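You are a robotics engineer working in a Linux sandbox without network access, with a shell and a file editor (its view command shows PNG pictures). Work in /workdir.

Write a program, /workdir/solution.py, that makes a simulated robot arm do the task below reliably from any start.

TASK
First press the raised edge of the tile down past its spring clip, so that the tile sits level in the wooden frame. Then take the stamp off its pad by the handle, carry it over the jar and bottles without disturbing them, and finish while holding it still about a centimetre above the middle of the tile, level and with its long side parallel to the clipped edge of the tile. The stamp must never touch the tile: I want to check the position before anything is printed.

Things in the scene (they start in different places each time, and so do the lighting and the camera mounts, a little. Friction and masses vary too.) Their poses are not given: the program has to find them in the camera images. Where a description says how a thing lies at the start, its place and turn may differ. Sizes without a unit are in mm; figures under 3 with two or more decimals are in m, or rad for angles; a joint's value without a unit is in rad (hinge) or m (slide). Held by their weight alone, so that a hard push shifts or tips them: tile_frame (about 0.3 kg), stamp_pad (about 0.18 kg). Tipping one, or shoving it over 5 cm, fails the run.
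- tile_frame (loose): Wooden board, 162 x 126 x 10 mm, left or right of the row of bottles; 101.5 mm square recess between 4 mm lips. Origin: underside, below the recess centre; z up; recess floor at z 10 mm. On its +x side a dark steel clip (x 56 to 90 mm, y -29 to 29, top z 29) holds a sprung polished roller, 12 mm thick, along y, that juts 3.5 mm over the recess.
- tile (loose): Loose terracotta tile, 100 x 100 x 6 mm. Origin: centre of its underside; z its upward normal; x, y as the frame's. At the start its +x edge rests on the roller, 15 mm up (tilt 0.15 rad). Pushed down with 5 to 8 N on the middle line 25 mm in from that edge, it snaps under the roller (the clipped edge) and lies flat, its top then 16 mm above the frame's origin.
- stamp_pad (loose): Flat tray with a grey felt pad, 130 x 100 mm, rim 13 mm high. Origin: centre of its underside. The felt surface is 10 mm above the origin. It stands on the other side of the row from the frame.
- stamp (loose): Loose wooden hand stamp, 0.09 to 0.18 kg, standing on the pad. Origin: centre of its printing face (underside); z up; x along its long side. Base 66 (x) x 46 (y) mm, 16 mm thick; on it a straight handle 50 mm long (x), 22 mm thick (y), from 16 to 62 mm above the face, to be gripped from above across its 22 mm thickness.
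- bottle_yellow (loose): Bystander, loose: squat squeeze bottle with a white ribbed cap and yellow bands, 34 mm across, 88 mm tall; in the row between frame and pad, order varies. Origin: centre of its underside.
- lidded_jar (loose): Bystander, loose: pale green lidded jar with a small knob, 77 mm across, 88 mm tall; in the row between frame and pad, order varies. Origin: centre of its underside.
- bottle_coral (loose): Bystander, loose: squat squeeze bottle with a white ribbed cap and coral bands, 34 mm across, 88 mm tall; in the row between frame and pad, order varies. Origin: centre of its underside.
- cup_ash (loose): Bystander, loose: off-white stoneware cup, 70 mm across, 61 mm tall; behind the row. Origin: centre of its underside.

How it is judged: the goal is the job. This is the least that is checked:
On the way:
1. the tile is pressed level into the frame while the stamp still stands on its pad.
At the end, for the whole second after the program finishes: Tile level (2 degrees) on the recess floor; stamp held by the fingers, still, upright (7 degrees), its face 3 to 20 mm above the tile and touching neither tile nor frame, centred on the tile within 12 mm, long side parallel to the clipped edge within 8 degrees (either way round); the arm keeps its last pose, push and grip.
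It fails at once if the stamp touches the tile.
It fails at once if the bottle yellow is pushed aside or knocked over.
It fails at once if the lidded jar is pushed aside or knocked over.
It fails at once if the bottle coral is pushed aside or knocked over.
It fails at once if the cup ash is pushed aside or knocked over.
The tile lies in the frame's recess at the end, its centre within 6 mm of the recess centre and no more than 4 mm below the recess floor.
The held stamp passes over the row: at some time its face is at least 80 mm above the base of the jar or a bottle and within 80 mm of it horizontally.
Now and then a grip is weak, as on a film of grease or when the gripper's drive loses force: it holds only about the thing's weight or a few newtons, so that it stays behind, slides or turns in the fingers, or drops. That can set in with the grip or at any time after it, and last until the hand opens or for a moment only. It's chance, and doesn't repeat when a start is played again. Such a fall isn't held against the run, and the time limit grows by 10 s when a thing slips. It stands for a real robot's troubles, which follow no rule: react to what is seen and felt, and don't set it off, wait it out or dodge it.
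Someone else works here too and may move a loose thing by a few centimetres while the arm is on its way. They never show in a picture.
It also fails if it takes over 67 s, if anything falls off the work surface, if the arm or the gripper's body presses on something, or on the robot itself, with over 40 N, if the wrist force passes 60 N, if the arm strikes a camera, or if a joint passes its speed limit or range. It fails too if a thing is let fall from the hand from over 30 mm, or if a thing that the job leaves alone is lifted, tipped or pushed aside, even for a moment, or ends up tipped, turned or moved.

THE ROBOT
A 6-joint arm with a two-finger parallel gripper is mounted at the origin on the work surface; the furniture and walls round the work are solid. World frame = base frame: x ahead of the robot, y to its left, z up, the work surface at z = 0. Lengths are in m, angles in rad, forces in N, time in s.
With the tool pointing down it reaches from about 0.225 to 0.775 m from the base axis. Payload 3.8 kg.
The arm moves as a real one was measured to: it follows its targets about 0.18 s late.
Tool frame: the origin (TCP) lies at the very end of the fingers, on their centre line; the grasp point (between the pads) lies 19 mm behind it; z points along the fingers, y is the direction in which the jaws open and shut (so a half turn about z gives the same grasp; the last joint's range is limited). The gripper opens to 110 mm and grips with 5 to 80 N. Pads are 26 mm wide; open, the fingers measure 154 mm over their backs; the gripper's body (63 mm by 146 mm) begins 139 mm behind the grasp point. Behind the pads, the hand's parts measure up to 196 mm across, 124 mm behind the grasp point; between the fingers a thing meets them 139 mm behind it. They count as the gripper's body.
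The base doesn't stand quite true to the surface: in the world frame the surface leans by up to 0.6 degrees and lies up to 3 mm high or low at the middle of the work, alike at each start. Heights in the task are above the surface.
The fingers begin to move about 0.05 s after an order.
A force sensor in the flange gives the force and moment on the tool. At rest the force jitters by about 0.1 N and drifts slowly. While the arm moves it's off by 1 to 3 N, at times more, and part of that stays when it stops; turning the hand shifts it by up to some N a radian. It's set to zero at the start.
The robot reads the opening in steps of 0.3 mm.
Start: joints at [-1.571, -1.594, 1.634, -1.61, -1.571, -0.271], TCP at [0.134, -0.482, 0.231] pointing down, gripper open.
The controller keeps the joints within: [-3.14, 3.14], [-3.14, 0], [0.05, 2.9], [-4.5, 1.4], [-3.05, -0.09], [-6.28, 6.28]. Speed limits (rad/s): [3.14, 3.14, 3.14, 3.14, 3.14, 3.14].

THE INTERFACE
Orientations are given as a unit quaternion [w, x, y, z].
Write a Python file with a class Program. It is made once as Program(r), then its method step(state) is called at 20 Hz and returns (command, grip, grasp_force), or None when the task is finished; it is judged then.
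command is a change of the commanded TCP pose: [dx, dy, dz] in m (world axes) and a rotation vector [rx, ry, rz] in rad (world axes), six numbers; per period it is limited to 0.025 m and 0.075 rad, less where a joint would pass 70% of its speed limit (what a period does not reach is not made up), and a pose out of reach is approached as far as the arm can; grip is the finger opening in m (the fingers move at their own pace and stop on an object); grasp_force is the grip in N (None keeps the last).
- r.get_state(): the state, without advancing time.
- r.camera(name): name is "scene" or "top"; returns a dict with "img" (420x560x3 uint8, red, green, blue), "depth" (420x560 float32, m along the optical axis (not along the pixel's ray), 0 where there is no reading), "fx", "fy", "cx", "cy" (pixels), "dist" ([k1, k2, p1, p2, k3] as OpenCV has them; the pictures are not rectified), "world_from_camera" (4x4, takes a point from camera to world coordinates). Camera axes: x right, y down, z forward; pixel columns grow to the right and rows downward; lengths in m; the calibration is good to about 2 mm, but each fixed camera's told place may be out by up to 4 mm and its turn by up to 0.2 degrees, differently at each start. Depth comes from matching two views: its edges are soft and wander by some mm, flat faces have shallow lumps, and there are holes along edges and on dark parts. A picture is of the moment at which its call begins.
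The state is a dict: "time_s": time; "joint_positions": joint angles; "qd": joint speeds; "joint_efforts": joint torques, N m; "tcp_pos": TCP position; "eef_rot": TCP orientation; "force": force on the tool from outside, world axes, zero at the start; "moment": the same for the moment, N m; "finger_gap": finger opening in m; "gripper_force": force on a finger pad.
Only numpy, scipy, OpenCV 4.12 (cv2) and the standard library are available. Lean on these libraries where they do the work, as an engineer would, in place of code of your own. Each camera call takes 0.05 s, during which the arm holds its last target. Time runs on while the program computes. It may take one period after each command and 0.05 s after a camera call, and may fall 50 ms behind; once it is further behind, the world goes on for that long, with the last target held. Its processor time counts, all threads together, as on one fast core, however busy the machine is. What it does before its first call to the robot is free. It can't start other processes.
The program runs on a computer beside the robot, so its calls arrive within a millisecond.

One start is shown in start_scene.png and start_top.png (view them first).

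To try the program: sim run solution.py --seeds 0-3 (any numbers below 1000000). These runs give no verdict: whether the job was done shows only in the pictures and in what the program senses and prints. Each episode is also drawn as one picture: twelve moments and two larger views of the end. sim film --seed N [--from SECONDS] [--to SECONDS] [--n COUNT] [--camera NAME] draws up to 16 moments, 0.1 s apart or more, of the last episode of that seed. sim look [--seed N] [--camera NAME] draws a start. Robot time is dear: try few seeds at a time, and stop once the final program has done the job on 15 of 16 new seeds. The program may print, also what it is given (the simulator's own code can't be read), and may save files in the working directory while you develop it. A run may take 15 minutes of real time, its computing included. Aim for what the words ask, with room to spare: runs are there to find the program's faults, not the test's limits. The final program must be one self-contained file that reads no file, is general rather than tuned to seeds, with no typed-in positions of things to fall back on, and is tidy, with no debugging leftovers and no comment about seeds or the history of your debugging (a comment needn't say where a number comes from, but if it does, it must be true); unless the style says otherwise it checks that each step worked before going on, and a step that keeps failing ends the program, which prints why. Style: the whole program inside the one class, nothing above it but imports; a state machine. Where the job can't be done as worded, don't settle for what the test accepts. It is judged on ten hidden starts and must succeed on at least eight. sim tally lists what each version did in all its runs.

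View /workdir/start_scene.png

View /workdir/start_top.png

```bash
cd /workdir; ls -la; sim --help; sim run --help; nproc; python3 -c "import cv2,scipy,matplotlib;print(1)"
```

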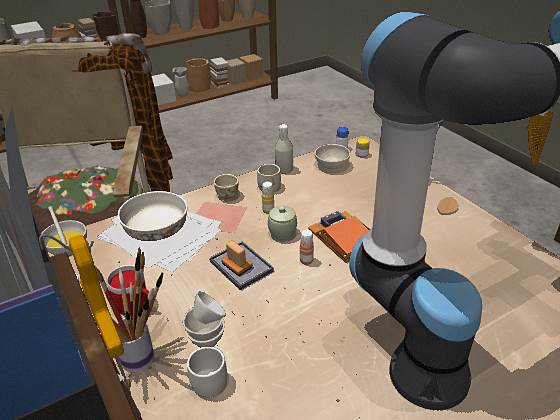

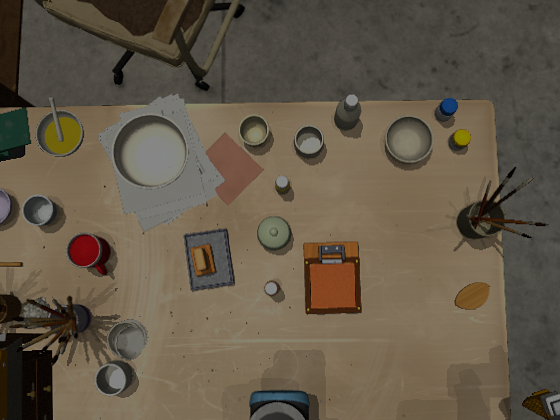

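```text
total 724
drwxr-xr-x  3 agent agent   4096 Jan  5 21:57 .
drwxr-xr-x 23 root  root    4096 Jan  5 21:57 ..
drwxr-xr-x  2 agent agent   4096 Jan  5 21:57 pics
-rw-r--r--  1 agent agent 418682 Jan  1  1970 start_scene.png
-rw-r--r--  1 agent agent 304673 Jan  1  1970 start_top.png
usage: sim [-h] {run,look,film,tally} ...

positional arguments:
  {run,look,film,tally}

options:
  -h, --help            show this help message and exit
usage: sim run [-h] [--seeds SEEDS] [--film] program

positional arguments:
  program

options:
  -h, --help     show this help message and exit
  --seeds SEEDS
  --film
4
Traceback (most recent call last):
  File "<string>", line 1, in <module>
    import cv2,scipy,matplotlib;print(1)
    ^^^^^^^^^^^^^^^^^^^^^^^^^^^
ModuleNotFoundError: No module named 'matplotlib'
```

```bash
cd /workdir; mkdir -p data; sim look --help; cat > probe.py <<'E'
import numpy as np, pickle, os, time
class Program:
    def __init__(s,r): s.r=r
    def step(s,st):
        d={'st':st}
        for c in('top','scene'): d[c]=[s.r.camera(c) for i in range(4)]
        h=int(d['top'][0]['img'].sum())
        pickle.dump(d,open(f'data/p_{h}.pkl','wb')); print(h,st)
        for c in('top','scene'): print({k:v for k,v in d[c][0].items() if k not in('img','depth')})
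        return None
E
time sim run probe.py --seeds 0-7 > log0; head -80 log0; ls data pics
```

```text
usage: sim look [-h] [--seed SEED] [--camera CAMERA]

options:
  -h, --help       show this help message and exit
  --seed SEED
  --camera CAMERA
seed 0: ran (1.7 s)
  peaks (forces smoothed over 0.04 s; joint_speed as a share of its limit): {'wrist_N': 0.03, 'joint_speed': 0.0}
  printed:
    67932666 {'time_s': 0.0, 'joint_positions': array([-1.571316, -1.594308,  1.633836, -1.610292, -1.5708  , -0.271344]), 'qd': array([ 0.00064698,  0.00013885, -0.0010031 , -0.0010171 , -0.0009194 ,
           -0.00032615]), 'joint_efforts': array([ 7.54307124e-02, -2.34099386e+01, -2.45651025e+01, -2.83997575e+00,
            6.67908275e-03,  9.70551665e-03]), 'tcp_pos': array([ 0.13374841, -0.48176079,  0.23108836]), 'eef_rot': array([-1.12376825e-05,  6.05175260e-01,  7.96092271e-01,  1.17619309e-05]), 'force': array([0., 0., 0.]), 'moment': array([-7.32330783e-05, -1.03041281e-03,  6.23307424e-04]), 'gripper_force': 0.0, 'finger_gap': 0.11051000000000001}
    {'fx': 589.6754267584308, 'fy': 589.6754267584308, 'cx': 280.5732084344641, 'cy': 206.98375309054398, 'dist': array([-0.04483121,  0.        ,  0.        ,  0.        ,  0.        ]), 'world_from_camera': array([[ 4.09421999e-03, -9.95513538e-01,  9.45305964e-02,
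             4.49422153e-01],
           [-9.99991316e-01, -4.14947092e-03, -3.87917115e-04,
             2.01031651e-03],
           [ 7.78428700e-04, -9.45281872e-02, -9.95521881e-01,
             1.35430675e+00],
           [ 0.00000000e+00,  0.00000000e+00,  0.00000000e+00,
             1.00000000e+00]])}
    {'fx': 518.8320581176054, 'fy': 518.8320581176054, 'cx': 283.4875550439161, 'cy': 212.58472859294193, 'dist': array([0.00038921, 0.        , 0.        , 0.        , 0.        ]), 'world_from_camera': array([[-0.51723491, -0.49912311,  0.69522958, -0.40441173],
           [-0.85555091,  0.32278387, -0.40477551,  0.52121445],
           [-0.02237608, -0.80416833, -0.59398032,  0.85013594],
           [ 0.        ,  0.        ,  0.        ,  1.        ]])}
seed 1: ran (1.7 s)
  peaks (forces smoothed over 0.04 s; joint_speed as a share of its limit): {'wrist_N': 0.03, 'joint_speed': 0.0}
  printed:
    65675427 {'time_s': 0.0, 'joint_positions': array([-1.571292, -1.594296,  1.6338  , -1.610316, -1.5708  , -0.271296]), 'qd': array([-0.00018916,  0.00072827, -0.00082477, -0.00056419,  0.00140732,
            0.00072887]), 'joint_efforts': array([ 8.06983859e-02, -2.34417922e+01, -2.45530798e+01, -2.83636829e+00,
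            3.35219745e-02,  2.26098760e-02]), 'tcp_pos': array([ 0.13375996, -0.48177944,  0.23110268]), 'eef_rot': array([ 3.27685745e-06,  6.05184814e-01,  7.96085009e-01, -7.35171094e-06]), 'force': array([0., 0., 0.]), 'moment': array([0.01194307, 0.00796159, 0.00450028]), 'gripper_force': 0.0, 'finger_gap': 0.11051000000000001}
    {'fx': 589.6754267584308, 'fy': 589.6754267584308, 'cx': 280.5732084344641, 'cy': 206.98375309054398, 'dist': array([-0.04483121,  0.        ,  0.        ,  0.        ,  0.        ]), 'world_from_camera': array([[-0.01932631, -0.99737302,  0.06981089,  0.45166279],
           [-0.99979856,  0.01890067, -0.00675247, -0.00943198],
           [ 0.00541526, -0.06992732, -0.99753739,  1.35139105],
           [ 0.        ,  0.        ,  0.        ,  1.        ]])}
    {'fx': 518.8320581176054, 'fy': 518.8320581176054, 'cx': 283.4875550439161, 'cy': 212.58472859294193, 'dist': array([0.00038921, 0.        , 0.        , 0.        , 0.        ]), 'world_from_camera': array([[-0.48614923, -0.51558998,  0.70556779, -0.38909146],
           [-0.87386749,  0.29034858, -0.38994013,  0.53900996],
           [-0.00381138, -0.80614185, -0.59171006,  0.85469229],
           [ 0.        ,  0.        ,  0.        ,  1.        ]])}
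seed 2: ran (1.7 s)
  peaks (forces smoothed over 0.04 s; joint_speed as a share of its limit): {'wrist_N': 0.03, 'joint_speed': 0.0}
  printed:
    67832676 {'time_s': 0.0, 'joint_positions': array([-1.571268, -1.594296,  1.633812, -1.610292, -1.570812, -0.271272]), 'qd': array([-3.39942964e-04, -2.66484867e-05,  9.76659737e-04, -7.76125048e-05,
            8.21442767e-04, -1.21523578e-03]), 'joint_efforts': array([ 7.55179769e-02, -2.34632045e+01, -2.45660518e+01, -2.84046000e+00,
            8.88324426e-03, -1.75089566e-02]), 'tcp_pos': array([ 0.13376743, -0.48176375,  0.23109438]), 'eef_rot': array([-1.23877549e-05,  6.05184813e-01,  7.96085009e-01,  3.35417884e-06]), 'force': array([0., 0., 0.]), 'moment': array([-0.00018334,  0.00173507,  0.0013084 ]), 'gripper_force': 0.0, 'finger_gap': 0.11051000000000001}
    {'fx': 589.6754267584308, 'fy': 589.6754267584308, 'cx': 280.5732084344641, 'cy': 206.98375309054398, 'dist': array([-0.04483121,  0.        ,  0.        ,  0.        ,  0.        ]), 'world_from_camera': array([[-0.02904834, -0.99547786,  0.09044353,  0.43626536],
           [-0.99955921,  0.02948354,  0.00347925, -0.01603005],
           [-0.00613011, -0.0903026 , -0.99589551,  1.37806675],
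           [ 0.        ,  0.        ,  0.        ,  1.        ]])}
    {'fx': 518.8320581176054, 'fy': 518.8320581176054, 'cx': 283.4875550439161, 'cy': 212.58472859294193, 'dist': array([0.00038921, 0.        , 0.        , 0.        , 0.        ]), 'world_from_camera': array([[-0.49230868, -0.51912661,  0.69866997, -0.40840247],
           [-0.87041807,  0.291651  , -0.39662586,  0.51929113],
           [ 0.00213124, -0.80339732, -0.59543951,  0.8607215 ],
           [ 0.        ,  0.        ,  0.        ,  1.        ]])}
seed 3: ran (1.7 s)
  peaks (forces smoothed over 0.04 s; joint_speed as a share of its limit): {'wrist_N': 0.03, 'joint_speed': 0.0}
  printed:
    65644592 {'time_s': 0.0, 'joint_positions': array([-1.571292, -1.594296,  1.6338  , -1.610292, -1.570764, -0.271296]), 'qd': array([-0.00053907,  0.00111926,  0.00034008,  0.00016308, -0.00015007,
           -0.00093129]), 'joint_efforts': array([ 5.51869009e-02, -2.34991794e+01, -2.45715243e+01, -2.81320747e+00,
            2.03460859e-02, -3.49457563e-03]), 'tcp_pos': array([ 0.13377225, -0.48177125,  0.23110028]), 'eef_rot': array([1.03543037e-05, 6.05184814e-01, 7.96085009e-01, 1.30911302e-05]), 'force': array([0., 0., 0.]), 'moment': array([-0.00940212,  0.00147263,  0.00716747]), 'gripper_force': 0.0, 'finger_gap': 0.11051000000000001}
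    {'fx': 589.6754267584308, 'fy': 589.6754267584308, 'cx': 280.5732084344641, 'cy': 206.98375309054398, 'dist': array([-0.04483121,  0.        ,  0.        ,  0.        ,  0.        ]), 'world_from_camera': array([[-0.01258012, -0.99691194,  0.07751342,  0.45173364],
           [-0.99990407,  0.01299133,  0.00480298, -0.01657541],
           [-0.00579515, -0.07744556, -0.99697974,  1.37335622],
           [ 0.        ,  0.        ,  0.        ,  1.        ]])}
    {'fx': 518.8320581176054, 'fy': 518.8320581176054, 'cx': 283.4875550439161, 'cy': 212.58472859294193, 'dist': array([0.00038921, 0.        , 0.        , 0.        , 0.        ]), 'world_from_camera': array([[-0.47246801, -0.53056454,  0.70375795, -0.39948731],
           [-0.88111297,  0.26591352, -0.39106258,  0.53051096],
           [ 0.02034518, -0.80485481, -0.59312292,  0.86482529],
           [ 0.        ,  0.        ,  0.        ,  1.        ]])}
seed 4: ran (1.7 s)
  peaks (forces smoothed over 0.04 s; joint_speed as a share of its limit): {'wrist_N': 0.03, 'joint_speed': 0.0}
  printed:
    68832097 {'time_s': 0.0, 'joint_positions': array([-1.571292, -1.594284,  1.633812, -1.61028 , -1.570788, -0.271296]), 'qd': array([-8.98025487e-05,  8.01449025e-04, -1.36167953e-04, -1.05358893e-03,
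           -4.69282299e-04, -3.85347387e-05]), 'joint_efforts': array([ 7.12816488e-02, -2.34820520e+01, -2.45716331e+01, -2.83082696e+00,
           -1.28408413e-02, -1.33038414e-02]), 'tcp_pos': array([ 0.13376406, -0.48176369,  0.2310874 ]), 'eef_rot': array([-1.00885375e-05,  6.05184813e-01,  7.96085009e-01,  2.01685765e-05]), 'force': array([0., 0., 0.]), 'moment': array([ 0.00166786, -0.00311946,  0.01459753]), 'gripper_force': 0.0, 'finger_gap': 0.11051000000000001}
    {'fx': 589.6754267584308, 'fy': 589.6754267584308, 'cx': 280.5732084344641, 'cy': 206.98375309054398, 'dist': array([-0.04483121,  0.        ,  0.        ,  0.        ,  0.        ]), 'world_from_camera': array([[-0.03152268, -0.99483409,  0.09649586,  0.45343475],
           [-0.99949185,  0.03091836, -0.0077519 , -0.01093203],
           [ 0.00472836, -0.09669119, -0.9953032 ,  1.34885564],
           [ 0.        ,  0.        ,  0.        ,  1.        ]])}
    {'fx': 518.8320581176054, 'fy': 518.8320581176054, 'cx': 283.4875550439161, 'cy': 212.58472859294193, 'dist': array([0.00038921, 0.        , 0.        , 0.        , 0.        ]), 'world_from_camera': array([[-0.49663139, -0.52431052,  0.69170495, -0.39275474],
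           [-0.8679396 ,  0.29432502, -0.40006704,  0.54191585],
           [ 0.00617328, -0.79904397, -0.60124091,  0.87457267],
           [ 0.        ,  0.        ,  0.        ,  1.        ]])}
seed 5: ran (1.7 s)
  peaks (forces smoothed over 0.04 s; joint_speed as a share of its limit): {'wrist_N': 0.03, 'joint_speed': 0.0}
  printed:
    64158261 {'time_s': 0.0, 'joint_positions': array([-1.571292, -1.594308,  1.6338  , -1.610328, -1.570788, -0.27132 ]), 'qd': array([ 0.0003709 ,  0.00179122, -0.00038173, -0.00159306,  0.00046145,
           -0.00034517]), 'joint_efforts': array([ 7.36844163e-02, -2.35265731e+01, -2.45959637e+01, -2.81963086e+00,
           -1.93605229e-02,  1.12980992e-02]), 'tcp_pos': array([ 0.13376405, -0.48178272,  0.23110966]), 'eef_rot': array([ 1.53124891e-05,  6.05175260e-01,  7.96092271e-01, -1.32797725e-05]), 'force': array([0., 0., 0.]), 'moment': array([-0.01404853, -0.00494102, -0.00119854]), 'gripper_force': 0.0, 'finger_gap': 0.11051000000000001}
data:
p_57986585.pkl
p_58852821.pkl
p_64158261.pkl
p_65644592.pkl
p_65675427.pkl
p_67832676.pkl
p_67932666.pkl
p_68832097.pkl

pics:

real	0m17.494s
user	0m0.016s
sys	0m0.008s
```

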